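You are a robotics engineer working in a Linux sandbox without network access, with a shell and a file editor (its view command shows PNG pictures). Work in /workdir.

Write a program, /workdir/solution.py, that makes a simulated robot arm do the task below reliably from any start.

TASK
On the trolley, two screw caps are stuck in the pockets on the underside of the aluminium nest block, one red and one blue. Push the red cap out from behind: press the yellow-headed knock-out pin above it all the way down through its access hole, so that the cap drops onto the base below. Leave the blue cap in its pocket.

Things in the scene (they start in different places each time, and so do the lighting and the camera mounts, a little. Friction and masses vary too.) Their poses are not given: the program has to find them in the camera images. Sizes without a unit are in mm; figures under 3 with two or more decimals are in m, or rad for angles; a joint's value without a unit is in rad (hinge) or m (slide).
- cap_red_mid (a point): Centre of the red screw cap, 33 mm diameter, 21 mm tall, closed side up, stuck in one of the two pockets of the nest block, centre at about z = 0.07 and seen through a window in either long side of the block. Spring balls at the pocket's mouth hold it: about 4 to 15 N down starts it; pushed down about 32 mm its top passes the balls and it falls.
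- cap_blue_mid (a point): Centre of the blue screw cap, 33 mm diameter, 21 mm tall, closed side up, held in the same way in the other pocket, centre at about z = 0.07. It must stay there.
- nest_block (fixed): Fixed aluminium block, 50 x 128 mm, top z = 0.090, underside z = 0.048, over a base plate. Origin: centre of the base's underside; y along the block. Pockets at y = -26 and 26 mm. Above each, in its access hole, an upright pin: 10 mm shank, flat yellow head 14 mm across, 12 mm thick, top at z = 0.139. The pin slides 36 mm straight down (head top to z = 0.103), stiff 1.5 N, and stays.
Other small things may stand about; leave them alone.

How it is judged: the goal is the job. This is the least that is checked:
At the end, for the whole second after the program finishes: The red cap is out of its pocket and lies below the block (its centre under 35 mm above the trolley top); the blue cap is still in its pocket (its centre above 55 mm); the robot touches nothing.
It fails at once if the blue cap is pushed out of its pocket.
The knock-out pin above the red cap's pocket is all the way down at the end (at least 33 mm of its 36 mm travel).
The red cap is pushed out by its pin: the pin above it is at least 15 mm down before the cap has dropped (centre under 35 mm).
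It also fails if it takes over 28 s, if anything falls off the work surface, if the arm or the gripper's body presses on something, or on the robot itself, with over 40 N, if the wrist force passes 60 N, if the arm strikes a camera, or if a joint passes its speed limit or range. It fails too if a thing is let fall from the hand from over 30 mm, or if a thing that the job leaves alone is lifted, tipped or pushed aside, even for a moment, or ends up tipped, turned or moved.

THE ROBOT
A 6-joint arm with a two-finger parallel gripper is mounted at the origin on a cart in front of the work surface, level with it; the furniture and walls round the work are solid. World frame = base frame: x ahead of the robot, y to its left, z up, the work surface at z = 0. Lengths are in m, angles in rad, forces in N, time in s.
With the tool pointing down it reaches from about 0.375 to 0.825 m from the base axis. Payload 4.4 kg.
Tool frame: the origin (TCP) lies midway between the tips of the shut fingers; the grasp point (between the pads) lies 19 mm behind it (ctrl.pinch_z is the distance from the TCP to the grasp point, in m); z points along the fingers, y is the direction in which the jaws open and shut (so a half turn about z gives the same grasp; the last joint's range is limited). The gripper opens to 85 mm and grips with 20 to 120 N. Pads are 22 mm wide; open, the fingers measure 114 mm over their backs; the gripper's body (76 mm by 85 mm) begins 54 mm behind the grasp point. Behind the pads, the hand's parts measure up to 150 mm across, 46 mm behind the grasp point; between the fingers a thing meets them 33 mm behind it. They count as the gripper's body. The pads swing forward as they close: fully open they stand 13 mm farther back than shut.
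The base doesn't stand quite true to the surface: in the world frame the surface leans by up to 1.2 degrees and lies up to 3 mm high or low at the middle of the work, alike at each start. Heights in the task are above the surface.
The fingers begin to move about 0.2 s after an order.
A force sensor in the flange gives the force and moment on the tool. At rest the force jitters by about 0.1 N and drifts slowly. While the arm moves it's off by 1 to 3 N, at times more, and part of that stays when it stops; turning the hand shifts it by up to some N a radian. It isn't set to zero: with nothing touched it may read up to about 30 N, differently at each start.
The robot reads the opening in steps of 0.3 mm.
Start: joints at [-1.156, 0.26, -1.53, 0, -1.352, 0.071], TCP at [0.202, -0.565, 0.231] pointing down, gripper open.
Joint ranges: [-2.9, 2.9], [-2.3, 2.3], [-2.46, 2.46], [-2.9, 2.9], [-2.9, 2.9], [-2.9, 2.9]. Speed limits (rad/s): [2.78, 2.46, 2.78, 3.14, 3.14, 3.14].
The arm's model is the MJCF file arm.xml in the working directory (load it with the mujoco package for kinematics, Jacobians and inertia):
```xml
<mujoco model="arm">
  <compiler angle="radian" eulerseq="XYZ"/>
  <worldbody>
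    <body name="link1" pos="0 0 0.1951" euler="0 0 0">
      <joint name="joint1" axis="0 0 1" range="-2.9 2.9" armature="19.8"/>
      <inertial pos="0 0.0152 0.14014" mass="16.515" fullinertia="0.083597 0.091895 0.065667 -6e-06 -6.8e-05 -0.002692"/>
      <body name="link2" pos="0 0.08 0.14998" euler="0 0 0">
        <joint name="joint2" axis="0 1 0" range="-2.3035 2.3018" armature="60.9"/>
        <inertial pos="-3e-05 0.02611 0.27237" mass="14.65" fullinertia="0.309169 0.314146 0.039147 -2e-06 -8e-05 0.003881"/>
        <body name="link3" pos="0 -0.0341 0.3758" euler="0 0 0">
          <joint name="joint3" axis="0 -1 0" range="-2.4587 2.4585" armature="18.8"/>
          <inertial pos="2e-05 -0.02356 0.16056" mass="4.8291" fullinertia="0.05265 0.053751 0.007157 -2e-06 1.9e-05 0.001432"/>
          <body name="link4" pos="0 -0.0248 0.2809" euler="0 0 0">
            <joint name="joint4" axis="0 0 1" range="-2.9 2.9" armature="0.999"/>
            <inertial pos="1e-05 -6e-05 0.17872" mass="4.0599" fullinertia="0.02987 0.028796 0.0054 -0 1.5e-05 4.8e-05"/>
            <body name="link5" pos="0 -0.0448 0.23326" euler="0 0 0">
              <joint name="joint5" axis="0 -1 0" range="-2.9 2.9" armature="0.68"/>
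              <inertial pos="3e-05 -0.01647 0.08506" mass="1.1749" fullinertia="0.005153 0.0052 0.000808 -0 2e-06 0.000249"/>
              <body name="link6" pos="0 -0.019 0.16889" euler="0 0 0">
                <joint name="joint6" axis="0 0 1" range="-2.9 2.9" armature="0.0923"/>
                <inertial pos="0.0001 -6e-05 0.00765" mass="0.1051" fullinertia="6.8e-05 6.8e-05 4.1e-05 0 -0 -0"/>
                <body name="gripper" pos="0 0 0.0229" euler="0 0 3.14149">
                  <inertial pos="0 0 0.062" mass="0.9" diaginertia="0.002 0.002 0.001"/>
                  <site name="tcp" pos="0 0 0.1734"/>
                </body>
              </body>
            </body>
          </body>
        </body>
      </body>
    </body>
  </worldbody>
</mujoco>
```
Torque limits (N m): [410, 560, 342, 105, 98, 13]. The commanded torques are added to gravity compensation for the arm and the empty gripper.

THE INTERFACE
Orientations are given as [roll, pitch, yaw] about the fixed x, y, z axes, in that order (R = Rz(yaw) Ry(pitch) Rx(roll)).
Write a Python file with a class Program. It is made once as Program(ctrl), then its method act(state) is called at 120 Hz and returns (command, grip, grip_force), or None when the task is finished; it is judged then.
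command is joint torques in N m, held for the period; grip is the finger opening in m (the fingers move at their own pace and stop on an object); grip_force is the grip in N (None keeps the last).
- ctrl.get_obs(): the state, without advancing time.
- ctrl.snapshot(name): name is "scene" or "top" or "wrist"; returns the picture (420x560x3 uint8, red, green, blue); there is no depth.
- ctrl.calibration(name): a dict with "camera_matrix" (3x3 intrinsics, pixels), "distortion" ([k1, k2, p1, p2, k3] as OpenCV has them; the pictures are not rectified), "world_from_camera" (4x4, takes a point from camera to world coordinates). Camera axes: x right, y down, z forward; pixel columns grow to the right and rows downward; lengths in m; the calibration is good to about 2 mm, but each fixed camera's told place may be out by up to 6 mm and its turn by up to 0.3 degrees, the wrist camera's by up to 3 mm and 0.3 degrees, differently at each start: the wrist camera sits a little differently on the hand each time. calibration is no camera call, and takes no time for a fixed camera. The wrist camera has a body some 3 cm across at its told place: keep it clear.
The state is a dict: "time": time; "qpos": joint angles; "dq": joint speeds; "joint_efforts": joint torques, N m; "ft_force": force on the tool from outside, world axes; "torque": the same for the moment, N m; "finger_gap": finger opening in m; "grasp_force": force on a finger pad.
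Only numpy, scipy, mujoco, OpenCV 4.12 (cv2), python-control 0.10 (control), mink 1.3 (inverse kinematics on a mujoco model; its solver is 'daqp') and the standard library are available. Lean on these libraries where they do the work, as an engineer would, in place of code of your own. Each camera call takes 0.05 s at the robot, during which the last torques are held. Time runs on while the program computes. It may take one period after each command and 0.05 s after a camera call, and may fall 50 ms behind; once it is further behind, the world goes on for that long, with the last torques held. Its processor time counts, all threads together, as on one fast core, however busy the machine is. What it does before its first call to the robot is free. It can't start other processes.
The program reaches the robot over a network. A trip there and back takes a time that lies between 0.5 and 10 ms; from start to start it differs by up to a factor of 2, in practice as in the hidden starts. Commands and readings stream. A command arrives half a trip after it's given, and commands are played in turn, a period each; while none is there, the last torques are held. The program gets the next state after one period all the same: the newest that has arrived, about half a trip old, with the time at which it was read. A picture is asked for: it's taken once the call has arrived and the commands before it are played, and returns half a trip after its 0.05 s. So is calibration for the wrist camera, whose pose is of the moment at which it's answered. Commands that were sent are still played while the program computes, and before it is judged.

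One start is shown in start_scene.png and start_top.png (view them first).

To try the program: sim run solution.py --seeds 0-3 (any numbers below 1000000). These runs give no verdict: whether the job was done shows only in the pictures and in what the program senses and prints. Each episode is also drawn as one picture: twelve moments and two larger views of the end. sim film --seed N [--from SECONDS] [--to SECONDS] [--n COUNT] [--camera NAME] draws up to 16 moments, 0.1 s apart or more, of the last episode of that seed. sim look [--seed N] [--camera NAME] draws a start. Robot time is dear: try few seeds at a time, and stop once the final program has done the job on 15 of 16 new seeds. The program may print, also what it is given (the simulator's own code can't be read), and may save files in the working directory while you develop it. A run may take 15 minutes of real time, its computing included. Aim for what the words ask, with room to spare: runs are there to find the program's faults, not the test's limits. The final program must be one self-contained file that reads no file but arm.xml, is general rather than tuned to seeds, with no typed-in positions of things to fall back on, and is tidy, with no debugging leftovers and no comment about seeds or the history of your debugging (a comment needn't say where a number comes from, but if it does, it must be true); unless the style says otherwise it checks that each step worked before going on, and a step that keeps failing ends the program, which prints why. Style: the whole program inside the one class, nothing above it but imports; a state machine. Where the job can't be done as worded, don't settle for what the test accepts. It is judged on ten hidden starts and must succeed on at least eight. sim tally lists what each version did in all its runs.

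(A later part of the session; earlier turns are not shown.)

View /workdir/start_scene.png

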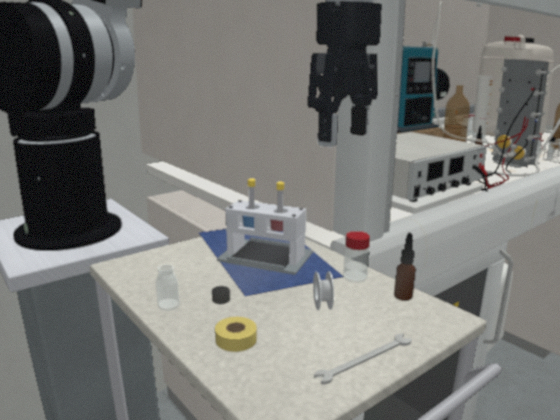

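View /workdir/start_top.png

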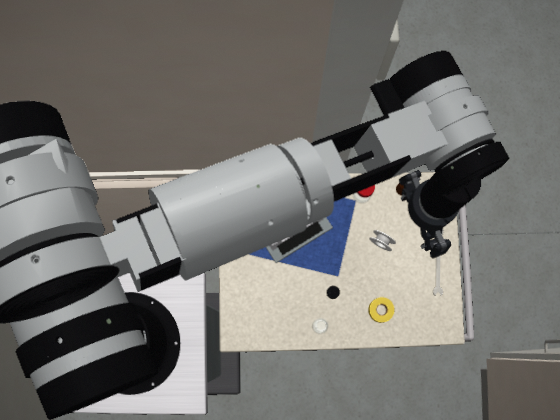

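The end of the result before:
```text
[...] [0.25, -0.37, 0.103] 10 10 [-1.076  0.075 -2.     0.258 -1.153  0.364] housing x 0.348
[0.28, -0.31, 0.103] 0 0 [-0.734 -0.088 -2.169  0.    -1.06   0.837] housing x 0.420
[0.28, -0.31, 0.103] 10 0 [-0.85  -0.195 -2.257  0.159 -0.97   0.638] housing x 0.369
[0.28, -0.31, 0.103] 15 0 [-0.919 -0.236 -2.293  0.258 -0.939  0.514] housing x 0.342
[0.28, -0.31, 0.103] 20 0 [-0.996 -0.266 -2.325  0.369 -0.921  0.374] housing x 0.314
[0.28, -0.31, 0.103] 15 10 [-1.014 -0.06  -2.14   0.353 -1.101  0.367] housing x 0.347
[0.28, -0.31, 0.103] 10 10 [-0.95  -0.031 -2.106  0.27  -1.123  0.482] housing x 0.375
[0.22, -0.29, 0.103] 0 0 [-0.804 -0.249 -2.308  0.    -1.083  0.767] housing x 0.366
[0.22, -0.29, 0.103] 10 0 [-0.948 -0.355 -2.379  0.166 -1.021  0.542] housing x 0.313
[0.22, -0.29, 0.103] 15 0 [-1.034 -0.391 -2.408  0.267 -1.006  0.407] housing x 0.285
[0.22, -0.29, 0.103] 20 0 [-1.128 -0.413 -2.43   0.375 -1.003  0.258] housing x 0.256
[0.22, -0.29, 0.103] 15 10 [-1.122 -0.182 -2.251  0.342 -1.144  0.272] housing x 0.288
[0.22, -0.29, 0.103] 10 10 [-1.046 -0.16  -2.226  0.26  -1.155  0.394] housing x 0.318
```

```bash
cd /workdir; for s in $(seq 10 25); do sim look --seed $s; done | awk '{print $2}' > dev/l.txt; python3 -c "
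import cv2,numpy as np
I=[cv2.resize(cv2.imread(f.strip())[140:320,180:420],None,fx=1.7,fy=1.7) for f in open('dev/l.txt')]
cv2.imwrite('dev/v.png',np.vstack([np.hstack(I[i:i+4]) for i in range(0,16,4)]))"; sim tally
```

View /workdir/dev/v.png

```text
version 1, dev/probe.py: 2 runs, on seeds 1-2; peak wrist force 0 N, highest fall 0 mm, largest shift of a thing to be left alone 0 mm
The program as it stands hasn't run.
```

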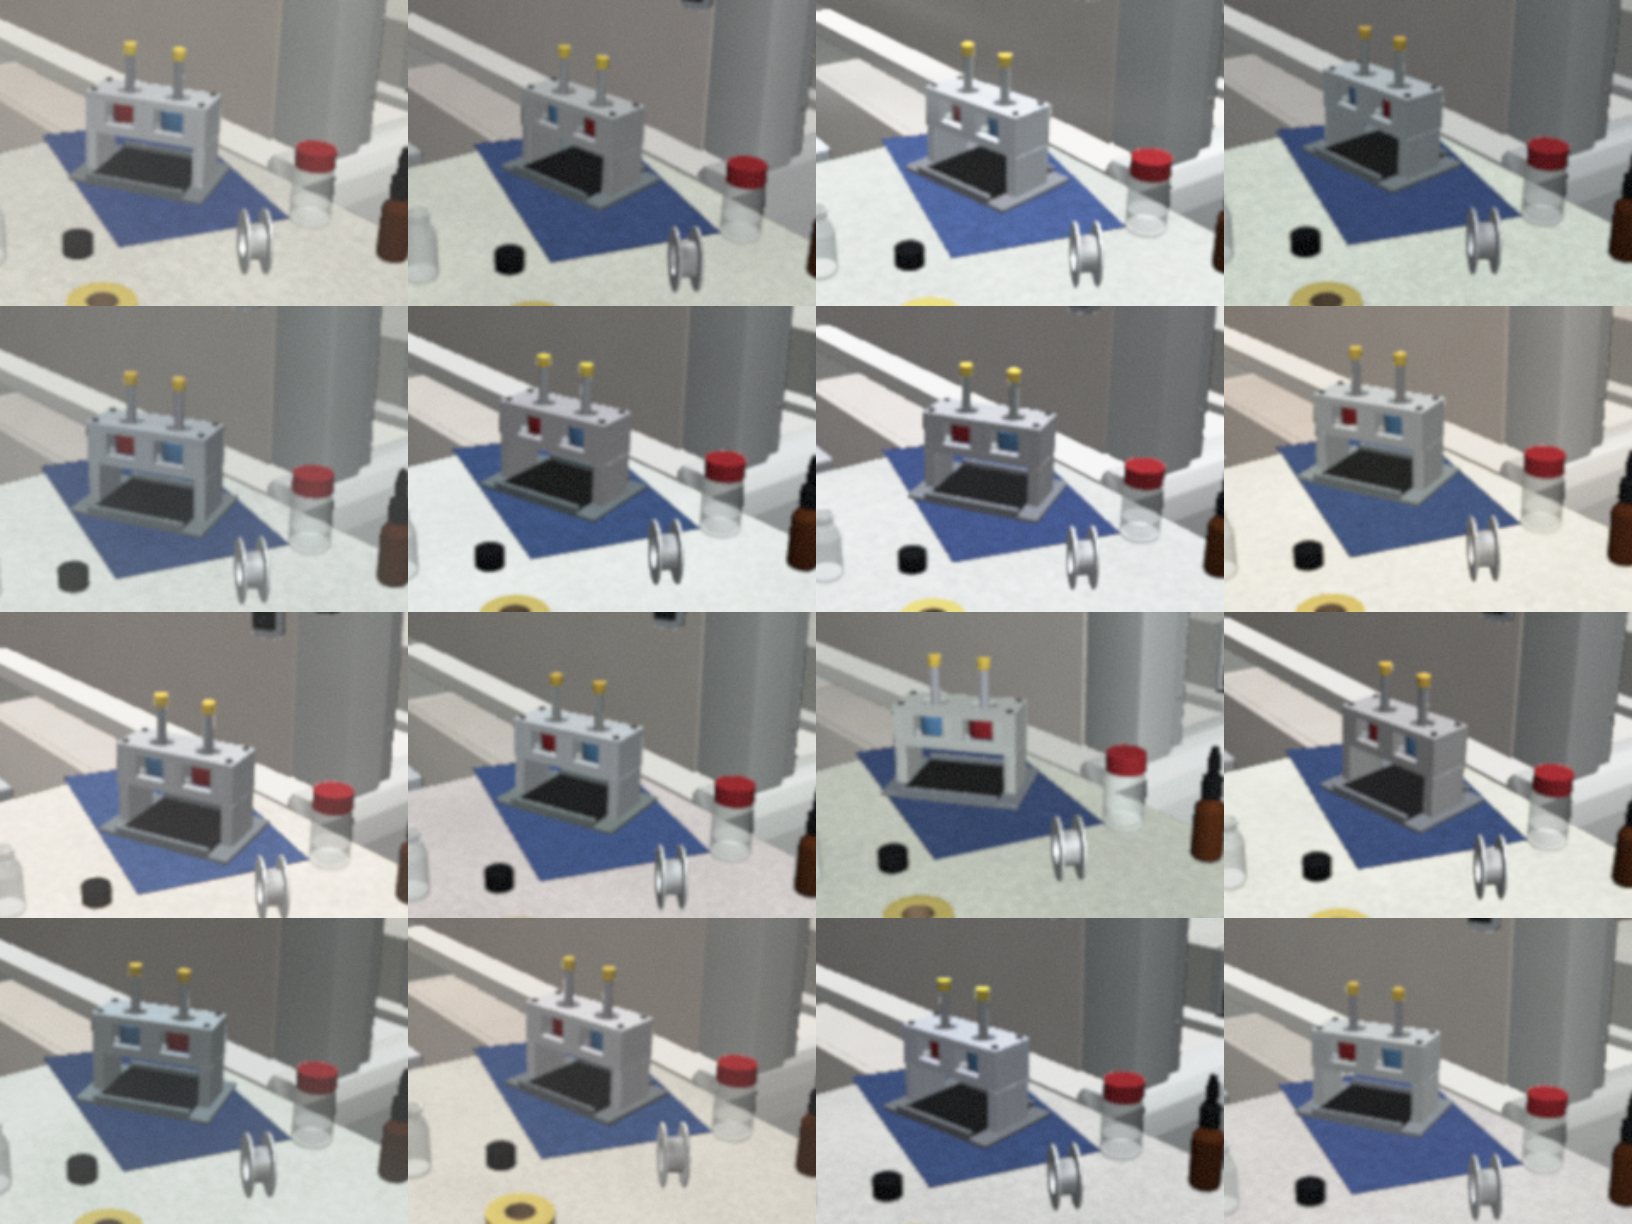

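```bash
cd /workdir; cat > solution.py <<'E'
import itertools

import cv2
import mink
import mujoco
import numpy as np
from scipy.optimize import least_squares
from scipy.spatial.transform import Rotation


class Program:
    """Knocks the red cap out of the nest block by pressing its pin with the shut fingers.

    States: find -> survey -> locate -> approach -> tare -> press -> withdraw -> verify -> done.
    Each state is a method that may queue moves and returns the next state, which runs once
    those moves are over. A step that keeps failing prints why and leads to done.
    """

    DT = 1 / 120
    TRIES = 3
    LAST_RETRY_TIME = 18.0
    PRESS_DEADLINE = 25.0

    # The nest block and its pins.
    HEAD_Z = 0.133                      # centre of a raised head
    HEAD_DIAMETER = 0.014
    HEAD_THICKNESS = 0.012
    PIN_SPACING = 0.052
    PIN_TRAVEL = 0.036
    TRAVEL_TOLERANCE = 0.0025
    CAP_Z = 0.070
    BLOCK_HALF_WIDTH = 0.025

    # Hue ranges on OpenCV's scale; red wraps round.
    HUES = {"yellow": (16, 36), "red": (168, 190), "blue": (94, 116)}
    MIN_SATURATION = 85
    MIN_CHROMA = 22
    MIN_CAP_PIXELS = 12

    # An upright hand over the pins would put the wrist housing into the wall behind the
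    # trolley, so the hand leans away from it and presses with the fingertips' lower edge.
    LEAN = np.radians(20)
    LEAN_HEADING = np.radians(-155)
    PRESS_POINT = np.array([0.010, 0.0, 0.0])       # tool frame, just inside that edge
    VIEW_POINT = np.array([0.035, -0.010, 0.060])   # tool frame, where the pins are looked at
    VIEW_SPINS = np.radians([-70, 35, 0])           # about the tool axis
    WORK_RADII = (0.30, 0.825)
    HOVER = 0.012

    STOP_FORCE = 22.0                   # more than a cap needs, so only the end stop gives it
    FORCE_MARGIN = 5.0                  # the descent comes to rest this far above STOP_FORCE
    ADMITTANCE = 0.0008                 # m/s per N
    CREEP_SPEED = 0.006
    BUMP_FORCE = 18.0

    SPEED = 0.22
    TURN_SPEED = 1.1
    SETTLE_TIME = 0.25
    KP, KD, KI = 625.0, 40.0, 2500.0    # per unit inertia
    MAX_INTEGRAL = np.array([40.0, 40.0, 30.0, 12.0, 12.0, 3.0])
    MAX_TORQUE = np.array([300.0, 400.0, 250.0, 80.0, 80.0, 10.0])

    def __init__(self, ctrl):
        self.ctrl = ctrl
        self.model = mujoco.MjModel.from_xml_path("arm.xml")
        self.model.opt.gravity[:] = 0   # the robot compensates gravity itself
        self.data = mujoco.MjData(self.model)
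        self.reference = mink.Configuration(self.model)
        self.task = mink.FrameTask("tcp", "site", position_cost=1.0, orientation_cost=0.3)
        self.limits = [mink.ConfigurationLimit(self.model, min_distance_from_limits=0.04),
                       mink.VelocityLimit(self.model, {f"joint{i}": 2.2 for i in range(1, 7)})]

        self.obs = ctrl.get_obs()
        self.reference.update(np.array(self.obs["qpos"]))
        pose = self.reference.get_transform_frame_to_world("tcp", "site").as_matrix()
        self.position, self.rotation = pose[:3, 3].copy(), Rotation.from_matrix(pose[:3, :3])
        self.velocity = np.zeros(6)
        self.integral = np.zeros(6)
        self.moves = []
        self.force = np.array(self.obs["ft_force"])
        self.force_zero = self.force.copy()

        self.state = self.find
        self.failures = {}
        self.views = []
        self.heads = None               # centres of the two raised pin heads
        self.mount_error = np.zeros(6)  # of the wrist camera: shift and rotation vector
        self.red = None                 # index of the pin above the red cap
        self.stalled_for = 0.0

    def act(self, state):
        self.obs = state
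        self.force += 0.3 * (state["ft_force"] - self.force)
        if self.moves:
            self.advance_move()
        else:
            self.state = self.state()
        if self.state is None:
            return None
        return self.servo(), 0.0, 60.0

    # ---------------------------------------------------------------- states

    def find(self):
        """Place the pins roughly with the scene camera, then lean the hand and go to look."""
        self.heads = self.find_heads(self.look("scene"))
        if self.heads is None:
            return self.retry(self.find, "the scene camera shows no pair of yellow pin heads")
        self.move(self.position, self.hand_rotation(self.VIEW_SPINS[0]), settle=False)
        self.move_to_view(self.VIEW_SPINS[0])
        return self.survey

    def survey(self):
        """Take one of the wrist pictures of the pins, and turn the hand for the next."""
        view = self.look("wrist")
        heads = self.find_heads(view)
        if heads is None:
            return self.retry(self.survey, "the wrist camera doesn't show both pin heads")
        self.heads = heads
        self.views.append(view)
        if len(self.views) == len(self.VIEW_SPINS):
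            return self.locate
        self.move_to_view(self.VIEW_SPINS[len(self.views)])
        return self.survey

    def locate(self):
        """Triangulate the pins and decide which one stands above the red cap."""
        misfit = self.triangulate()
        colours = self.cap_colours([self.views[-1], self.look("scene")])
        if misfit < 2.5 and set(colours) == {"red", "blue"}:
            self.red = colours.index("red")
            return self.approach
        self.views = []
        self.move_to_view(self.VIEW_SPINS[0])
        return self.retry(self.survey, f"unclear survey: misfit {misfit:.1f} px, caps {colours}")

    def approach(self):
        self.move(self.above_pin(self.HOVER), self.hand_rotation())
        return self.tare

    def tare(self):
        """Check that the hand has arrived above the pin and zero the force reading."""
        miss = np.linalg.norm(self.tcp() - self.position)
        if miss > 0.002:
            return self.retry(self.approach, f"the hand is {miss * 1e3:.1f} mm off its aim")
        self.force_zero = self.force.copy()
        self.stalled_for = 0.0
        return self.press

    def press(self):
        """Go straight down, the slower the harder it goes, until the pin is on its stop."""
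        load = self.force - self.force_zero
        to_go = self.tcp()[2] - self.above_pin(-self.PIN_TRAVEL)[2]
        self.stalled_for = self.stalled_for + self.DT if load[2] > self.STOP_FORCE else 0.0
        if self.stalled_for > 0.3:
            return self.withdraw
        if to_go < -0.007 or np.linalg.norm(load[:2]) > self.BUMP_FORCE:
            print("Press broken off: the fingers aren't bearing squarely on the pin.")
            return self.withdraw
        if self.obs["time"] > self.PRESS_DEADLINE:
            print("Press broken off: out of time.")
            return self.withdraw
        speed = min(self.ADMITTANCE * (self.STOP_FORCE + self.FORCE_MARGIN - load[2]),
                    self.CREEP_SPEED + 3.0 * max(to_go - 0.004, 0.0))
        self.position = self.position - [0, 0, speed * self.DT]
        return self.press

    def withdraw(self):
        self.move(self.above_pin(self.HOVER), self.hand_rotation(), settle=False, guarded=False)
        self.move_to_view(0.0)
        return self.verify

    def verify(self):
        """Check by eye that the pin is down, the red cap has dropped and the blue one hasn't."""
        views = [self.look("wrist"), self.look("scene")]
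        travel = self.pin_travel(views[0])
        colours = self.cap_colours(views)
        if colours[1 - self.red] != "blue":
            return self.retry(self.verify, "the blue cap isn't seen in its pocket")
        if travel is None:
            return self.retry(self.verify, "the pressed pin isn't seen")
        if travel < self.PIN_TRAVEL - self.TRAVEL_TOLERANCE:
            return self.retry(self.approach, f"the pin is only {travel * 1e3:.1f} mm down")
        if colours[self.red] == "red":
            return self.retry(self.approach, "the red cap is still in its pocket")
        if not self.red_on_base(views):
            return self.retry(self.verify, "the red cap left its pocket but isn't seen below")
        print(f"Done: pin {travel * 1e3:.1f} mm down, red cap on the base, blue cap in its pocket.")
        return self.done

    def done(self):
        return None

    def retry(self, state, reason):
        """Count a failure of the running state; go on with `state` while tries and time last."""
        name = self.state.__name__
        self.failures[name] = self.failures.get(name, 0) + 1
        if self.failures[name] >= self.TRIES or self.obs["time"] > self.LAST_RETRY_TIME:
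            print(f"Giving up in {name}: {reason}.")
            self.moves = []
            return self.done
        print(f"Trying again after {name}: {reason}.")
        return state

    # ---------------------------------------------------------------- motion

    def tcp(self):
        return self.data.site("tcp").xpos.copy()

    def hand_rotation(self, spin=0.0):
        """The leaning hand; without spin its camera is on the low side, away from the wall."""
        leaning = Rotation.from_euler("xyz", [np.pi, self.LEAN, self.LEAN_HEADING])
        return leaning * Rotation.from_rotvec([0, 0, spin])

    def above_pin(self, height):
        """The TCP position that puts the pressing edge `height` above the red pin's raised top."""
        point = self.heads[self.red] + [0, 0, self.HEAD_THICKNESS / 2 + height]
        return point - self.hand_rotation().apply(self.PRESS_POINT)

    def move_to_view(self, spin):
        rotation = self.hand_rotation(spin)
        self.move(self.heads.mean(axis=0) - rotation.apply(self.VIEW_POINT), rotation)

    def move(self, position, rotation, settle=True, guarded=True):
        self.moves.append((self.path(position, rotation, settle), guarded))

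    def path(self, position, rotation, settle):
        """Yield a pose per period along a minimum-jerk line from the pose at the first call."""
        start, start_rotation = self.position, self.rotation
        shift, turn = position - start, (rotation * start_rotation.inv()).as_rotvec()
        duration = max(0.6, np.linalg.norm(shift) / self.SPEED,
                       np.linalg.norm(turn) / self.TURN_SPEED,
                       np.linalg.norm(start_rotation.inv().apply(turn)[:2]) * 3 / self.TURN_SPEED)
        for time in np.arange(0, duration + self.DT + settle * self.SETTLE_TIME, self.DT):
            u = min(time / duration, 1.0)
            share = u ** 3 * (10 - 15 * u + 6 * u ** 2)
            yield start + share * shift, Rotation.from_rotvec(share * turn) * start_rotation

    def advance_move(self):
        """Step the current move; if it runs into something, rise clear and give up."""
        path, guarded = self.moves[0]
        if guarded and np.linalg.norm(self.force - self.force_zero) > self.BUMP_FORCE:
            print(f"Giving up before {self.state.__name__}: the hand ran into something.")
            self.moves = []
            self.move(self.position + [0, 0, 0.04], self.rotation, guarded=False)
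            self.state = self.done
            return
        pose = next(path, None)
        if pose is None:
            self.moves.pop(0)
        else:
            self.position, self.rotation = pose

    def servo(self):
        """Computed-torque control toward the wanted pose, with an integral against friction."""
        self.task.set_target(mink.SE3.from_rotation_and_translation(
            mink.SO3.from_matrix(self.rotation.as_matrix()), self.position))
        velocity = mink.solve_ik(self.reference, [self.task], self.DT, "daqp", limits=self.limits)
        acceleration = np.clip((velocity - self.velocity) / self.DT, -8, 8)
        error = self.reference.q - self.obs["qpos"]
        acceleration += self.KP * error + self.KD * (self.velocity - self.obs["dq"])
        self.reference.integrate_inplace(velocity, self.DT)
        self.velocity = velocity

        self.data.qpos[:], self.data.qvel[:] = self.obs["qpos"], self.obs["dq"]
        mujoco.mj_forward(self.model, self.data)
        self.integral = np.clip(self.integral + self.inertia_times(self.KI * error * self.DT),
                                -self.MAX_INTEGRAL, self.MAX_INTEGRAL)
        torque = self.inertia_times(acceleration) + self.data.qfrc_bias + self.integral
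        return np.clip(torque, -self.MAX_TORQUE, self.MAX_TORQUE)

    def inertia_times(self, vector):
        product = np.zeros(6)
        mujoco.mj_mulM(self.model, self.data, product, vector)
        return product

    # ---------------------------------------------------------------- vision

    def look(self, camera):
        """A view: the camera's calibration, its picture in HSV and the yellow blobs in it."""
        picture = cv2.GaussianBlur(self.ctrl.snapshot(camera), (3, 3), 0.7)
        view = {key: np.asarray(value) for key, value in self.ctrl.calibration(camera).items()}
        view.update(camera=camera, hsv=cv2.cvtColor(picture, cv2.COLOR_RGB2HSV))
        _, _, stats, centres = cv2.connectedComponentsWithStats(self.mask(view["hsv"], "yellow"))
        areas = stats[1:, cv2.CC_STAT_AREA]
        view.update(blobs=centres[1:][areas >= 12], areas=areas[areas >= 12])
        return view

    def mask(self, hsv, colour):
        hue, saturation, value = np.moveaxis(hsv, -1, 0)
        low, high = self.HUES[colour]
        in_range = (np.arange(256) - low) % 180 <= high - low
        vivid = saturation.astype(np.uint16) * value > 255 * self.MIN_CHROMA
        return (in_range[hue] & vivid & (saturation > self.MIN_SATURATION)).astype(np.uint8)

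    def camera_pose(self, view):
        """The camera's place and axes, for the wrist camera corrected by its mount error."""
        place, axes = view["world_from_camera"][:3, 3], view["world_from_camera"][:3, :3]
        if view["camera"] != "wrist":
            return place, axes
        return place + axes @ self.mount_error[:3], axes @ cv2.Rodrigues(self.mount_error[3:])[0]

    def project(self, view, points):
        place, axes = self.camera_pose(view)
        return cv2.projectPoints((points - place) @ axes, np.zeros(3), np.zeros(3),
                                 view["camera_matrix"], view["distortion"])[0][:, 0]

    def nearest_blobs(self, view, points):
        """For each point, the yellow blob nearest to its image, and the offset to that blob."""
        pixels = self.project(view, points)
        distances = np.linalg.norm(pixels[:, None] - view["blobs"], axis=2)
        blobs = view["blobs"][distances.argmin(axis=1)]
        return blobs, blobs - pixels

    def find_heads(self, view):
        """The places of the two yellow blobs that best fit the raised heads, or None."""
        place, axes = self.camera_pose(view)
        candidates = []
        for blob, area in zip(view["blobs"], view["areas"]):
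            flat = cv2.undistortPoints(blob[None, None], view["camera_matrix"], view["distortion"])
            ray = axes @ np.append(flat, 1.0)
            depth = (self.HEAD_Z - place[2]) / ray[2]
            point = place + depth * ray
            size = np.sqrt(area) * depth / view["camera_matrix"][0, 0] / self.HEAD_DIAMETER
            in_reach = self.WORK_RADII[0] < np.linalg.norm(point[:2]) < self.WORK_RADII[1]
            if in_reach and 0.55 < size < 1.5:
                candidates.append(point)
        pairs = np.array(list(itertools.combinations(candidates, 2))).reshape(-1, 2, 3)
        errors = np.abs(np.linalg.norm(pairs[:, 0] - pairs[:, 1], axis=1) - self.PIN_SPACING)
        return pairs[errors.argmin()] if np.any(errors < 0.018) else None

    def triangulate(self):
        """Fit the heads and the camera's mount error to the survey; return the misfit in px."""
        seen = np.array([self.nearest_blobs(view, self.heads)[0] for view in self.views])

        def pixel_errors(unknowns):
            self.heads, self.mount_error = unknowns[:6].reshape(2, 3), unknowns[6:]
            return np.ravel([self.project(view, self.heads) for view in self.views] - seen)

        def residuals(unknowns):
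            first, second = unknowns[:3], unknowns[3:6]
            return np.r_[pixel_errors(unknowns) / 0.5,
                         unknowns[6:9] / 0.002, unknowns[9:] / 0.003,
                         (np.linalg.norm(first - second) - self.PIN_SPACING) / 0.0002,
                         (first[2] - second[2]) / 0.0007,
                         ((first[2] + second[2]) / 2 - self.HEAD_Z) / 0.003]

        fit = least_squares(residuals, np.r_[self.heads.ravel(), self.mount_error], max_nfev=6)
        return np.abs(pixel_errors(fit.x)).max()

    def count_pixels(self, view, colour, centre, half_length, heights):
        """Pixels of a colour seen through a rectangle on the long side that faces the camera.

        `centre` is a point at head level; `heights` are the rectangle's above the trolley.
        """
        along = (self.heads[1] - self.heads[0]) / self.PIN_SPACING
        outward = np.cross(along, [0, 0, 1])
        outward *= np.sign(outward @ (self.camera_pose(view)[0] - centre))
        corners = self.project(view, np.array([
            centre + self.BLOCK_HALF_WIDTH * outward + reach * along + [0, 0, z - self.HEAD_Z]
            for reach in (-half_length, half_length) for z in heights]))
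        if view["camera"] != "wrist" and len(view["blobs"]):
            # A fixed camera's calibration error shows as the offset of a raised head.
            offset = min(self.nearest_blobs(view, self.heads)[1], key=np.linalg.norm)
            if np.linalg.norm(offset) < 10:
                corners += offset
        region = np.zeros(view["hsv"].shape[:2], np.uint8)
        cv2.fillConvexPoly(region, cv2.convexHull(np.round(corners).astype(np.int32)), 1)
        return int(self.mask(view["hsv"][region > 0], colour).sum())

    def cap_colours(self, views):
        """What the window under each pin shows: "red", "blue" or None."""
        window = (self.CAP_Z - 0.008, self.CAP_Z + 0.012)
        colours = []
        for head in self.heads:
            counts = {colour: sum(self.count_pixels(view, colour, head, 0.013, window)
                                  for view in views) for colour in ("red", "blue")}
            other, main = sorted(counts, key=counts.get)
            clear = counts[main] >= max(self.MIN_CAP_PIXELS, 3 * counts[other])
            colours.append(main if clear else None)
        return colours

    def red_on_base(self, views):
        return sum(self.count_pixels(view, "red", self.heads.mean(axis=0), 0.06, (0.0, 0.04))
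                   for view in views) >= self.MIN_CAP_PIXELS

    def pin_travel(self, view):
        """How far down the red pin's head is seen, or None if no head is seen on its axis."""
        if not len(view["blobs"]):
            return None
        travels = np.arange(-0.004, self.PIN_TRAVEL + 0.008, 0.0002)
        axis = self.heads[self.red] - np.outer(travels, [0, 0, 1])
        misses = np.linalg.norm(self.nearest_blobs(view, axis)[1], axis=1)
        return travels[misses.argmin()] if misses.min() < 6 else None
E
cat > dev/tail.py <<'E'

import pickle, time as _t
Base=Program
class Program(Base):
    def __init__(s,c):
        s.L=[];s.V=[];s.C=[];s.shots=[];super().__init__(c);np.set_printoptions(precision=4,suppress=True)
    def look(s,c):
        v=super().look(c);s.V.append(v);return v
    def triangulate(s):
        t=_t.process_time();r=super().triangulate();print('misfit',round(r,2),s.heads.ravel(),s.mount_error,_t.process_time()-t);return r
    def count_pixels(s,v,c,*a):
        r=super().count_pixels(v,c,*a);s.C.append(v['camera'][0]+c[0]+str(r));return r
    def act(s,st):
        n=s.state.__name__
        if n=='withdraw': s.shots.append(s.ctrl.snapshot('wrist'))
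        r=super().act(st)
        s.L.append(np.r_[st['time'],s.tcp(),s.position,st['ft_force']-s.force_zero,s.reference.q-st['qpos'],n=='press',st['finger_gap']])
        if r is None:
            print(*s.C)
            pickle.dump(dict(L=np.array(s.L),V=s.V,heads=s.heads,red=s.red,shots=s.shots),open('/workdir/dev/log_%d.pkl'%(_t.time()*1000),'wb'))
        return r
E
cat > dev/show.py <<'E'
import pickle,glob,sys,cv2,numpy as np
np.set_printoptions(precision=1,suppress=True,linewidth=150)
rows=[]
for f in sorted(glob.glob('dev/log_*'))[-int(sys.argv[1]):]:
    d=pickle.load(open(f,'rb'));L=d['L']
    I=[cv2.cvtColor(v['hsv'],cv2.COLOR_HSV2BGR) for v in d['V']]
    for i,v in zip(I,d['V']):
        for b in v['blobs']:cv2.circle(i,tuple(np.round(b).astype(int).tolist()),1,(255,0,255),-1)
    I=(I[:3]+[s[...,::-1] for s in d['shots'][:1]]+I[4:]+[0*I[0]]*6)[:6]
    rows+=[np.hstack(I[:3]),np.hstack(I[3:])] if len(sys.argv)>2 else [np.hstack(I[2:])]
    if d['red'] is None: continue
    top=d['heads'][d['red']][2]+.006+.01*np.sin(np.radians(20))
    P=L[L[:,16]>0];dep=(top-P[:,3])*1e3
    print(f,'depth %.1f'%dep[-1],'F end',P[-1,7:10],'max mid F %.1f'%P[dep<30,9].max(),'max xy err',1e3*np.abs(P[:,1:3]-P[:,4:6]).max(0))
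    if len(sys.argv)>2:
        for l in L[::20]:print('%.2f'%l[0],(l[1:4]-l[4:7])*1e3,'%.1f'%((top-l[3])*1e3),l[7:10],l[10:16]*1e3,l[16],'%.1f'%(l[17]*1e3))
cv2.imwrite('dev/v.png',np.vstack(rows))
E
python3 - <<'E'
import cv2,numpy as np
from solution import Program
p=Program.__new__(Program)
for f in open('dev/l.txt'):
    h=cv2.cvtColor(cv2.GaussianBlur(cv2.imread(f.strip()),(3,3),.7),cv2.COLOR_BGR2HSV)[150:250,225:320]
    print([cv2.connectedComponentsWithStats(p.mask(h,c))[2][1:,4].tolist() for c in('yellow','red','blue')])
E
cat solution.py dev/tail.py > dev/t.py; sim run dev/t.py --seeds 1; python3 dev/show.py 1 v
```

View /workdir/dev/v.png

```text
[[52, 56], [67], [75, 66, 6, 68, 2]]
[[51, 62], [37], [26, 413]]
[[61, 60], [], [22, 425, 13]]
[[52, 59], [23], [19, 590, 1, 10, 194]]
[[55, 54], [61], [89, 97, 3]]
[[58, 62], [55], [66, 166, 5, 18, 21, 5]]
[[62, 66], [81], [97, 352, 13]]
[[59, 57], [62], [72, 6, 108, 102, 84]]
[[64, 69], [73], [48, 330]]
[[56, 54], [55], [65, 277, 6]]
[[59, 58], [112], [105, 13, 15, 165, 4]]
[[61, 74], [29], [35, 545]]
[[54, 59], [72], [54, 159, 6, 35, 2]]
[[53, 61], [28], [30, 565]]
[[57, 62], [25], [34, 116, 14]]
[[50, 54], [74], [86, 7, 1, 73]]
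seed 1: ran (19.55 s)
  peaks (forces smoothed over 0.04 s; joint_speed as a share of its limit): {'wrist_N': 28.14, 'joint_speed': 0.69}
  printed:
    misfit 0.55 [ 0.2632 -0.3472  0.1316  0.2462 -0.2982  0.1319] [ 0.0031 -0.0009 -0.0008  0.0005  0.0013  0.0001] 0.00635054700000004
    Trying again after verify: the red cap is still in its pocket.
    Giving up in verify: the red cap is still in its pocket.
    wr0 sr60 wb0 sb0 wr0 sr0 wb0 sb49 wr62 sr0 wb0 sb0 wr0 sr0 wb0 sb48 wr62 sr0 wb0 sb0 wr0 sr0 wb0 sb49
seed 1 drawn, picture: /workdir/pics/film_3_1.png
1 run
dev/log_1799216841450.pkl depth 39.2 F end [-2.9 -1.5 28. ] max mid F 3.6 max xy err [0.7 1.5]
0.00 [0. 0. 0.] -89.7 [0. 0. 0.] [0. 0. 0. 0. 0. 0.] 0.0 85.3
0.22 [-1.4 -1.2 -0. ] -89.6 [ 0.4  0.6 -0.1] [-2.6  1.2  2.6  9.4 -3.8 -1.2] 0.0 85.3
0.38 [-0.8 -4.  -0.2] -89.5 [-0.1 -0.1 -0.4] [ -3.9   1.5   3.   12.3 -12.4  -6.2] 0.0 68.5
0.55 [-0.7 -1.9 -0.2] -89.5 [-0.2  0.3  0.5] [-3.8  1.4  1.9  9.5 -6.7 -7.3] 0.0 43.9
0.72 [-0.2 -0.7 -0.1] -89.6 [-1.2 -0.6 -0.9] [-2.3  0.9  0.7  4.7 -2.8 -2.4] 0.0 17.4
0.88 [ 0.4 -0.1  0.1] -89.8 [-1.4 -0.3 -0.4] [-0.4  0.2 -0.  -0.5 -0.4 -0.6] 0.0 0.0
1.05 [0.6 0.1 0.2] -89.8 [-1.2 -0.3  0.1] [ 0.2 -0.  -0.2 -2.1  0.3 -0.3] 0.0 0.0
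1.22 [-0.8 -0.8  1.4] -89.9 [-1.5 -2.2  0.2] [ 2.7 -4.3 -7.6 -1.5  7.5  0.5] 0.0 0.0
1.38 [-2.3  3.6  2. ] -85.4 [-0.9 -1.1  0.6] [  2.7  -6.9 -10.7   1.1  23.7   5.7] 0.0 0.0
1.55 [-0.9 -0.8  1.6] -76.0 [-1.4 -0.7  0. ] [  2.7  -8.9 -12.2   0.1  12.8  18.7] 0.0 0.0
1.72 [-0.3 -3.   1.3] -65.3 [-2.  -1.  -0.5] [  2.8  -8.9 -11.1   0.1   5.3  11.5] 0.0 0.0
1.88 [ 0.  -2.5  0.9] -56.0 [-1.7  0.7  1. ] [ 2.3 -6.3 -7.2 -0.   1.6  5.8] 0.0 0.0
2.05 [ 0.1 -0.9  0.4] -50.6 [-1.2  0.2 -0.2] [ 0.7 -2.1 -2.3 -0.1  0.1  1.9] 0.0 0.0
2.22 [ 0.   0.1 -0.1] -49.1 [-1.5 -1.1 -0.7] [-0.2  0.2  0.3 -0.  -0.2 -0.1] 0.0 0.0
2.38 [ 0.   0.1 -0.1] -49.1 [-1.3 -1.  -0.6] [-0.2  0.1  0.3 -0.  -0.2 -0.2] 0.0 0.0
2.60 [ 0.   0.1 -0.1] -49.1 [-1.5 -1.1 -0.7] [-0.2  0.2  0.3 -0.  -0.2  0.1] 0.0 0.0
2.77 [-0.5  0.7 -0.5] -48.9 [-1.9 -0.9  0.2] [0.5 1.3 1.9 0.  0.4 4.7] 0.0 0.0
2.93 [-1.   1.4 -1. ] -49.0 [-2.7 -0.6  0.4] [ 0.7  1.1  3.   0.4  0.9 11.4] 0.0 0.0
3.10 [-0.8  0.2 -0.6] -50.8 [-3.  -0.6 -0.8] [ 0.8  1.   1.8  1.  -0.7 17.1] 0.0 0.0
3.27 [-0.4  0.3 -0.2] -52.9 [-3.8 -0.2 -1.3] [ 1.   1.   1.4 -0.4 -0.1 19.9] 0.0 0.0
3.43 [-0.3  0.3 -0.1] -55.0 [-4.  -0.2 -0.5] [ 0.9  1.   1.2 -0.7  0.1 19.4] 0.0 0.0
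3.60 [-0.3  0.2 -0.1] -57.0 [-5.2  0.3 -2.5] [ 0.8  0.9  0.9 -0.3  0.2 15.6] 0.0 0.0
3.77 [-0.3  0.1 -0.1] -58.6 [-5.6  2.3 -1.9] [ 0.5  0.6  0.6 -0.   0.1  9.6] 0.0 0.0
3.93 [-0.1  0.  -0. ] -59.6 [-6.2  2.3 -2.1] [0.2 0.3 0.3 0.1 0.  3. ] 0.0 0.0
4.10 [-0. -0.  0.] -60.1 [-6.   2.6 -2. ] [-0.   0.  -0.   0.1 -0.  -1.7] 0.0 0.0
4.27 [-0.  -0.1  0. ] -60.1 [-5.9  2.3 -1.5] [-0.  -0.  -0.1  0.2 -0.  -2.5] 0.0 0.0
4.43 [-0.  -0.1  0. ] -60.1 [-5.8  2.4 -1.5] [-0.1  0.  -0.1  0.2 -0.  -2.5] 0.0 0.0
4.65 [ 0.5 -0.6  0.2] -60.3 [-5.6  1.9 -1.7] [ -0.4  -1.5  -1.7   0.1  -0.4 -19.6] 0.0 0.0
4.82 [ 2.5 -2.4  1. ] -61.2 [-5.1  1.2 -1.5] [ -2.7  -2.6  -4.3  -0.3  -4.8 -35.3] 0.0 0.0
4.98 [ 2.6 -3.8  0.4] -60.7 [-5.6 -0.6 -0.3] [ -1.4  -1.2  -1.8  -0.9 -10.9 -15.7] 0.0 0.0
5.15 [ 2.2 -4.1  0.1] -60.3 [-4.2  0.4 -0.5] [ -0.4   0.   -0.1  -1.1 -12.7   3.4] 0.0 0.0
5.32 [ 1.4 -2.4  0.1] -60.3 [-4.6  0.3 -0.6] [-0.2  0.  -0.1 -1.1 -7.6  3.4] 0.0 0.0
5.59 [ 0.6 -0.4  0.2] -60.4 [-4.5  0.  -0.9] [-0.1  0.4  0.  -1.  -1.7  3.2] 0.0 0.0
5.76 [-4.   8.1  0.2] -49.3 [-5.3  1.8 -0.6] [-0.3  5.   3.9  2.  21.1 -5.2] 0.0 0.0
5.92 [-3.1  6.3  0.4] -25.7 [-5.4  1.  -2.1] [-0.2  4.   2.9  2.2 16.7 -3.4] 0.0 0.0
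6.09 [-0.9  1.9 -0.2] -12.1 [-4.4  0.6 -1.5] [ 0.   0.1  0.7  0.5  4.8 -0.5] 0.0 0.0
6.26 [-0.2  0.5 -0.2] -11.8 [-5.4  1.1 -1.1] [ 0.  -0.3  0.2  0.1  1.2  0. ] 0.0 0.0
6.42 [-0.1  0.2  0. ] -11.8 [0.3 0.2 0.1] [ 0.  -0.  -0.1  0.1  0.8 -0.2] 1.0 0.0
6.59 [ 0.3 -1.4  1.6] -9.9 [ 1.1 -0.3  0.3] [-0.   0.6 -3.1  1.3  1.2 -0.2] 1.0 0.0
6.76 [ 0.7 -0.7  1.2] -5.9 [ 0.8 -0.7  0.6] [-0.1  0.4 -2.1 -0.5  0.8 -0.2] 1.0 0.0
6.92 [ 0.4 -0.2  0.6] -1.7 [ 0.9 -0.2  0.3] [-0.2  0.3 -0.9 -0.4  0.5 -0.2] 1.0 0.0
7.09 [ 0.1 -0.1  0.3] 2.1 [ 0.8 -0.7  0.3] [ 0.1  0.3 -0.4 -0.1  0.4 -0.2] 1.0 0.0
7.26 [ 0.1 -0.1  0.3] 5.6 [ 0.8 -0.6  2.2] [ 0.1  0.3 -0.3 -0.1  0.4 -0.2] 1.0 0.0
7.42 [0.  0.  0.2] 8.8 [ 0.5 -0.5  2.7] [ 0.1  0.3 -0.2 -0.1  0.5 -0.2] 1.0 0.0
7.59 [0.  0.1 0.2] 12.1 [ 1.  -0.1  2.1] [-0.   0.3 -0.1 -0.   0.4 -0.2] 1.0 0.0
7.76 [0.  0.1 0.2] 15.5 [ 1.4 -0.4  2.6] [-0.1  0.2 -0.1  0.   0.5 -0.2] 1.0 0.0
7.92 [0.  0.1 0.2] 18.8 [ 0.5 -0.1  2.4] [-0.2  0.3 -0.1  0.1  0.6 -0.2] 1.0 0.0
8.09 [-0.   0.1  0.2] 22.0 [1.1 0.8 2.4] [-0.   0.3 -0.1  0.   0.6 -0.2] 1.0 0.0
8.26 [-0.1  0.1  0.2] 25.3 [0.7 0.8 1.8] [ 0.2  0.3 -0.1 -0.1  0.7 -0.2] 1.0 0.0
8.43 [-0.1  0.   0.1] 28.6 [0.6 0.8 1.5] [ 0.1  0.2 -0.1  0.1  0.4 -0.2] 1.0 0.0
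8.59 [-0.  -0.1  0. ] 30.8 [0.5 0.5 1.5] [ 0.   0.1 -0.   0.2 -0.2  0. ] 1.0 0.0
8.76 [-0.  -0.1  0. ] 32.1 [0.5 0.3 1.6] [-0.   0.1 -0.   0.2 -0.1  0. ] 1.0 0.0
8.93 [-0.  -0.1  0. ] 33.1 [-0.1  0.1  1.6] [-0.   0.1 -0.   0.1 -0.  -0. ] 1.0 0.0
9.09 [ 0. -0.  0.] 34.1 [ 0.3 -0.1  1.4] [-0.   0.1 -0.   0.1  0.  -0. ] 1.0 0.0
9.26 [ 0. -0.  0.] 35.1 [0.2 0.1 1.8] [-0.1  0.1 -0.   0.1  0.  -0. ] 1.0 0.0
9.43 [0. 0. 0.] 36.1 [-0.1  0.2  1.3] [-0.1  0.1 -0.   0.1  0.1 -0. ] 1.0 0.0
9.59 [0.  0.  0.1] 37.1 [0.1 0.2 1.8] [-0.1  0.1 -0.   0.1  0.1 -0.1] 1.0 0.0
9.76 [-0.   0.   0.1] 38.1 [0.4 0.4 1.9] [ 0.2  0.1 -0.  -0.2  0.2 -0.1] 1.0 0.0
9.93 [0.  0.1 0.2] 38.9 [-1.3  0.4 14.4] [ 0.2  0.2 -0.2 -0.3  0.7 -0.1] 1.0 0.0
10.09 [0.1 0.1 0.3] 39.2 [-2.8 -0.2 27.9] [ 0.2  0.1 -0.5 -0.5  1.1 -0.1] 1.0 0.0
10.26 [0.1 0.1 0.2] 39.2 [-2.8 -0.1 27.7] [ 0.2 -0.1 -0.4 -0.5  0.9 -0. ] 1.0 0.0
10.47 [ 0.3 -0.3 -1.6] 38.3 [ 1.2 -0.2 -1. ] [ 0.2 -2.4  1.4 -1.8 -5.   2.8] 0.0 0.0
10.64 [ 4.5 -5.6 -3.2] 19.6 [ 0.8 -1.5 -1. ] [  0.7  -3.2   4.5 -10.7 -27.9  20.1] 0.0 0.0
10.81 [ 3.6 -2.4 -1. ] -5.7 [ 0.5 -0.1 -0.1] [  1.2  -1.1   2.  -10.1 -13.2  11.5] 0.0 0.0
10.97 [ 1.  -0.8  0. ] -12.0 [ 1.2 -0.5 -0.2] [ 1.3  0.1  0.3 -3.7 -3.2  3.7] 0.0 0.0
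11.14 [ 1.3 -2.5  0.5] -18.9 [ 1.3 -1.5 -1.3] [ 0.9 -3.6 -4.2 -1.7 -2.9  2.8] 0.0 0.0
11.31 [ 1.  -2.1 -0.3] -40.1 [0.6 0.4 0.2] [ 0.7 -4.6 -3.2 -1.  -3.7  2.6] 0.0 0.0
11.47 [ 0.2 -0.5  0.1] -57.4 [ 1.3 -0.7 -0.1] [ 0.1 -0.9 -0.8 -0.2 -0.6  0.5] 0.0 0.0
11.64 [-0.1  0.2  0.2] -59.2 [ 1.3 -0.8 -0.5] [-0.   0.3 -0.2  0.1  0.9 -0.4] 0.0 0.0
11.81 [-0.1  0.2  0.2] -59.2 [ 1.  -0.7 -0.7] [ 0.   0.3 -0.1  0.1  0.9 -0.4] 0.0 0.0
12.07 [-1.   2.8  0.4] -56.9 [ 1.5 -0.5  0.5] [-1.1  3.1  1.6  0.8  6.9 -3.9] 0.0 0.0
12.24 [-4.8  9.   0.1] -38.0 [0.8 0.4 1. ] [ -2.8   5.2   4.1   6.2  23.3 -20.8] 0.0 0.0
12.41 [-5.2  2.6 -0.5] -16.4 [ 0.3 -1.2  0.5] [ -1.1   2.3   1.8  12.9  10.1 -10.2] 0.0 0.0
12.57 [-2.2  0.2 -0.5] -11.5 [ 0.7 -0.   0.9] [-0.3 -0.3  0.2  6.3  2.3 -3. ] 0.0 0.0
12.74 [-0.8  0.1 -0.3] -11.7 [ 0.2 -0.3  0.7] [-0.1 -0.3  0.2  2.3  0.7 -1.1] 0.0 0.0
12.91 [ 0.  -0.5  0.8] -11.0 [ 0.5  0.  -0.6] [-0.1  0.5 -1.4  0.9  1.  -0.6] 1.0 0.0
13.07 [ 0.6 -1.3  1.7] -8.3 [0.4 0.1 0.2] [-0.   0.5 -3.2  0.4  1.1 -0.4] 1.0 0.0
13.24 [ 0.3 -0.6  0.8] -3.9 [ 1.  -0.4  0.2] [-0.   0.3 -1.5  0.2  0.7 -0.2] 1.0 0.0
13.41 [ 0.1 -0.2  0.4] 0.1 [ 0.6 -0.9  0.1] [-0.1  0.3 -0.6  0.1  0.5 -0.2] 1.0 0.0
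13.57 [ 0.1 -0.1  0.3] 3.8 [ 0.5 -0.7  0. ] [-0.1  0.3 -0.3  0.1  0.4 -0.2] 1.0 0.0
13.74 [0.1 0.  0.2] 7.5 [ 0.9 -0.5  0.2] [-0.2  0.3 -0.2  0.1  0.4 -0.2] 1.0 0.0
13.91 [-0.1 -0.   0.2] 11.1 [ 0.7 -0.5 -0.3] [ 0.2  0.3 -0.1  0.1  0.4 -0.1] 1.0 0.0
14.07 [-0.  -0.   0.2] 14.8 [ 0.7 -0.1  0.2] [ 0.1  0.3 -0.1  0.1  0.4 -0.2] 1.0 0.0
14.24 [-0.  -0.   0.2] 18.3 [ 0.9 -0.2  0.4] [ 0.   0.3 -0.1  0.1  0.4 -0.2] 1.0 0.0
14.41 [0.  0.  0.2] 21.9 [ 0.3 -0.2  0. ] [-0.   0.3 -0.1  0.1  0.4 -0.2] 1.0 0.0
14.57 [0.  0.  0.2] 25.5 [ 0.6  0.  -0. ] [-0.1  0.3 -0.1  0.1  0.4 -0.2] 1.0 0.0
14.74 [0.  0.  0.1] 28.8 [ 0.7 -0.7  0.4] [-0.2  0.2 -0.1  0.1  0.2 -0.1] 1.0 0.0
14.91 [-0.  -0.1  0.1] 30.9 [ 0.3 -0.2  0.2] [ 0.2  0.1 -0.1 -0.   0.1 -0.1] 1.0 0.0
15.07 [-0.  -0.1  0.1] 32.2 [ 0.7 -0.5  0.1] [ 0.1  0.1 -0.  -0.   0.  -0. ] 1.0 0.0
15.24 [-0. -0.  0.] 33.2 [ 0.7 -0.4 -0.2] [ 0.1  0.1 -0.   0.   0.1 -0. ] 1.0 0.0
15.41 [-0.  -0.   0.1] 34.1 [ 0.8 -0.6 -0.1] [ 0.1  0.1 -0.   0.   0.1 -0. ] 1.0 0.0
15.57 [-0.  -0.   0.1] 35.1 [ 0.6 -0.7 -0.1] [ 0.1  0.1 -0.1  0.   0.1 -0. ] 1.0 0.0
15.74 [-0. -0.  0.] 36.2 [ 0.3 -0.2 -0.2] [ 0.   0.1 -0.   0.   0.1 -0.1] 1.0 0.0
15.91 [-0.  0.  0.] 37.2 [ 0.1 -0.1 -0.3] [-0.   0.1 -0.   0.   0.1 -0. ] 1.0 0.0
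16.07 [0.  0.  0.1] 38.2 [ 0.1 -0.7  0. ] [-0.   0.1 -0.   0.   0.1 -0. ] 1.0 0.0
16.24 [0.1 0.  0.2] 39.0 [-1.6 -0.7 16.2] [-0.1  0.2 -0.3 -0.2  0.6 -0.2] 1.0 -0.0
16.41 [0.2 0.1 0.3] 39.2 [-3.1 -1.4 28.2] [-0.   0.1 -0.5 -0.4  0.9 -0.1] 1.0 -0.0
16.57 [0.2 0.1 0.2] 39.2 [-2.8 -1.4 28. ] [-0.  -0.2 -0.4 -0.5  0.6  0. ] 1.0 -0.0
16.79 [ 0.6 -0.7 -2.1] 37.5 [ 0.3 -0.6 -0.9] [ 0.1 -2.7  2.  -2.3 -7.7  4.1] 0.0 0.0
16.96 [ 4.8 -5.  -2.9] 16.6 [ 1.1 -0.9  0.2] [  0.6  -3.    4.3 -11.7 -26.2  20.3] 0.0 0.0
17.12 [ 3.3 -1.9 -0.7] -7.3 [0.4 0.1 0.2] [  1.1  -0.8   1.7  -9.4 -11.2  10.2] 0.0 0.0
17.29 [ 0.9 -0.6  0. ] -12.1 [ 0.9 -0.9 -0.7] [ 1.1  0.   0.3 -3.4 -2.6  3.3] 0.0 0.0
17.46 [ 1.2 -2.8  0.5] -20.5 [ 1.4 -1.4 -0.5] [ 1.5 -3.9 -4.5 -1.7 -2.9  2.8] 0.0 0.0
17.62 [ 0.8 -2.  -0.3] -42.4 [ 0.1 -0.3 -0.4] [ 0.9 -4.3 -2.9 -1.  -3.5  2.4] 0.0 0.0
17.79 [ 0.1 -0.3  0.1] -58.2 [0.8 0.1 0.2] [ 0.2 -0.5 -0.7 -0.1 -0.2  0.2] 0.0 0.0
17.96 [-0.1  0.2  0.2] -59.2 [ 0.9 -0.5 -0.7] [ 0.   0.3 -0.1  0.1  0.9 -0.4] 0.0 0.0
18.12 [-0.1  0.2  0.1] -59.2 [ 1.  -0.7 -0.4] [ 0.   0.3 -0.1  0.1  0.9 -0.4] 0.0 0.0
```

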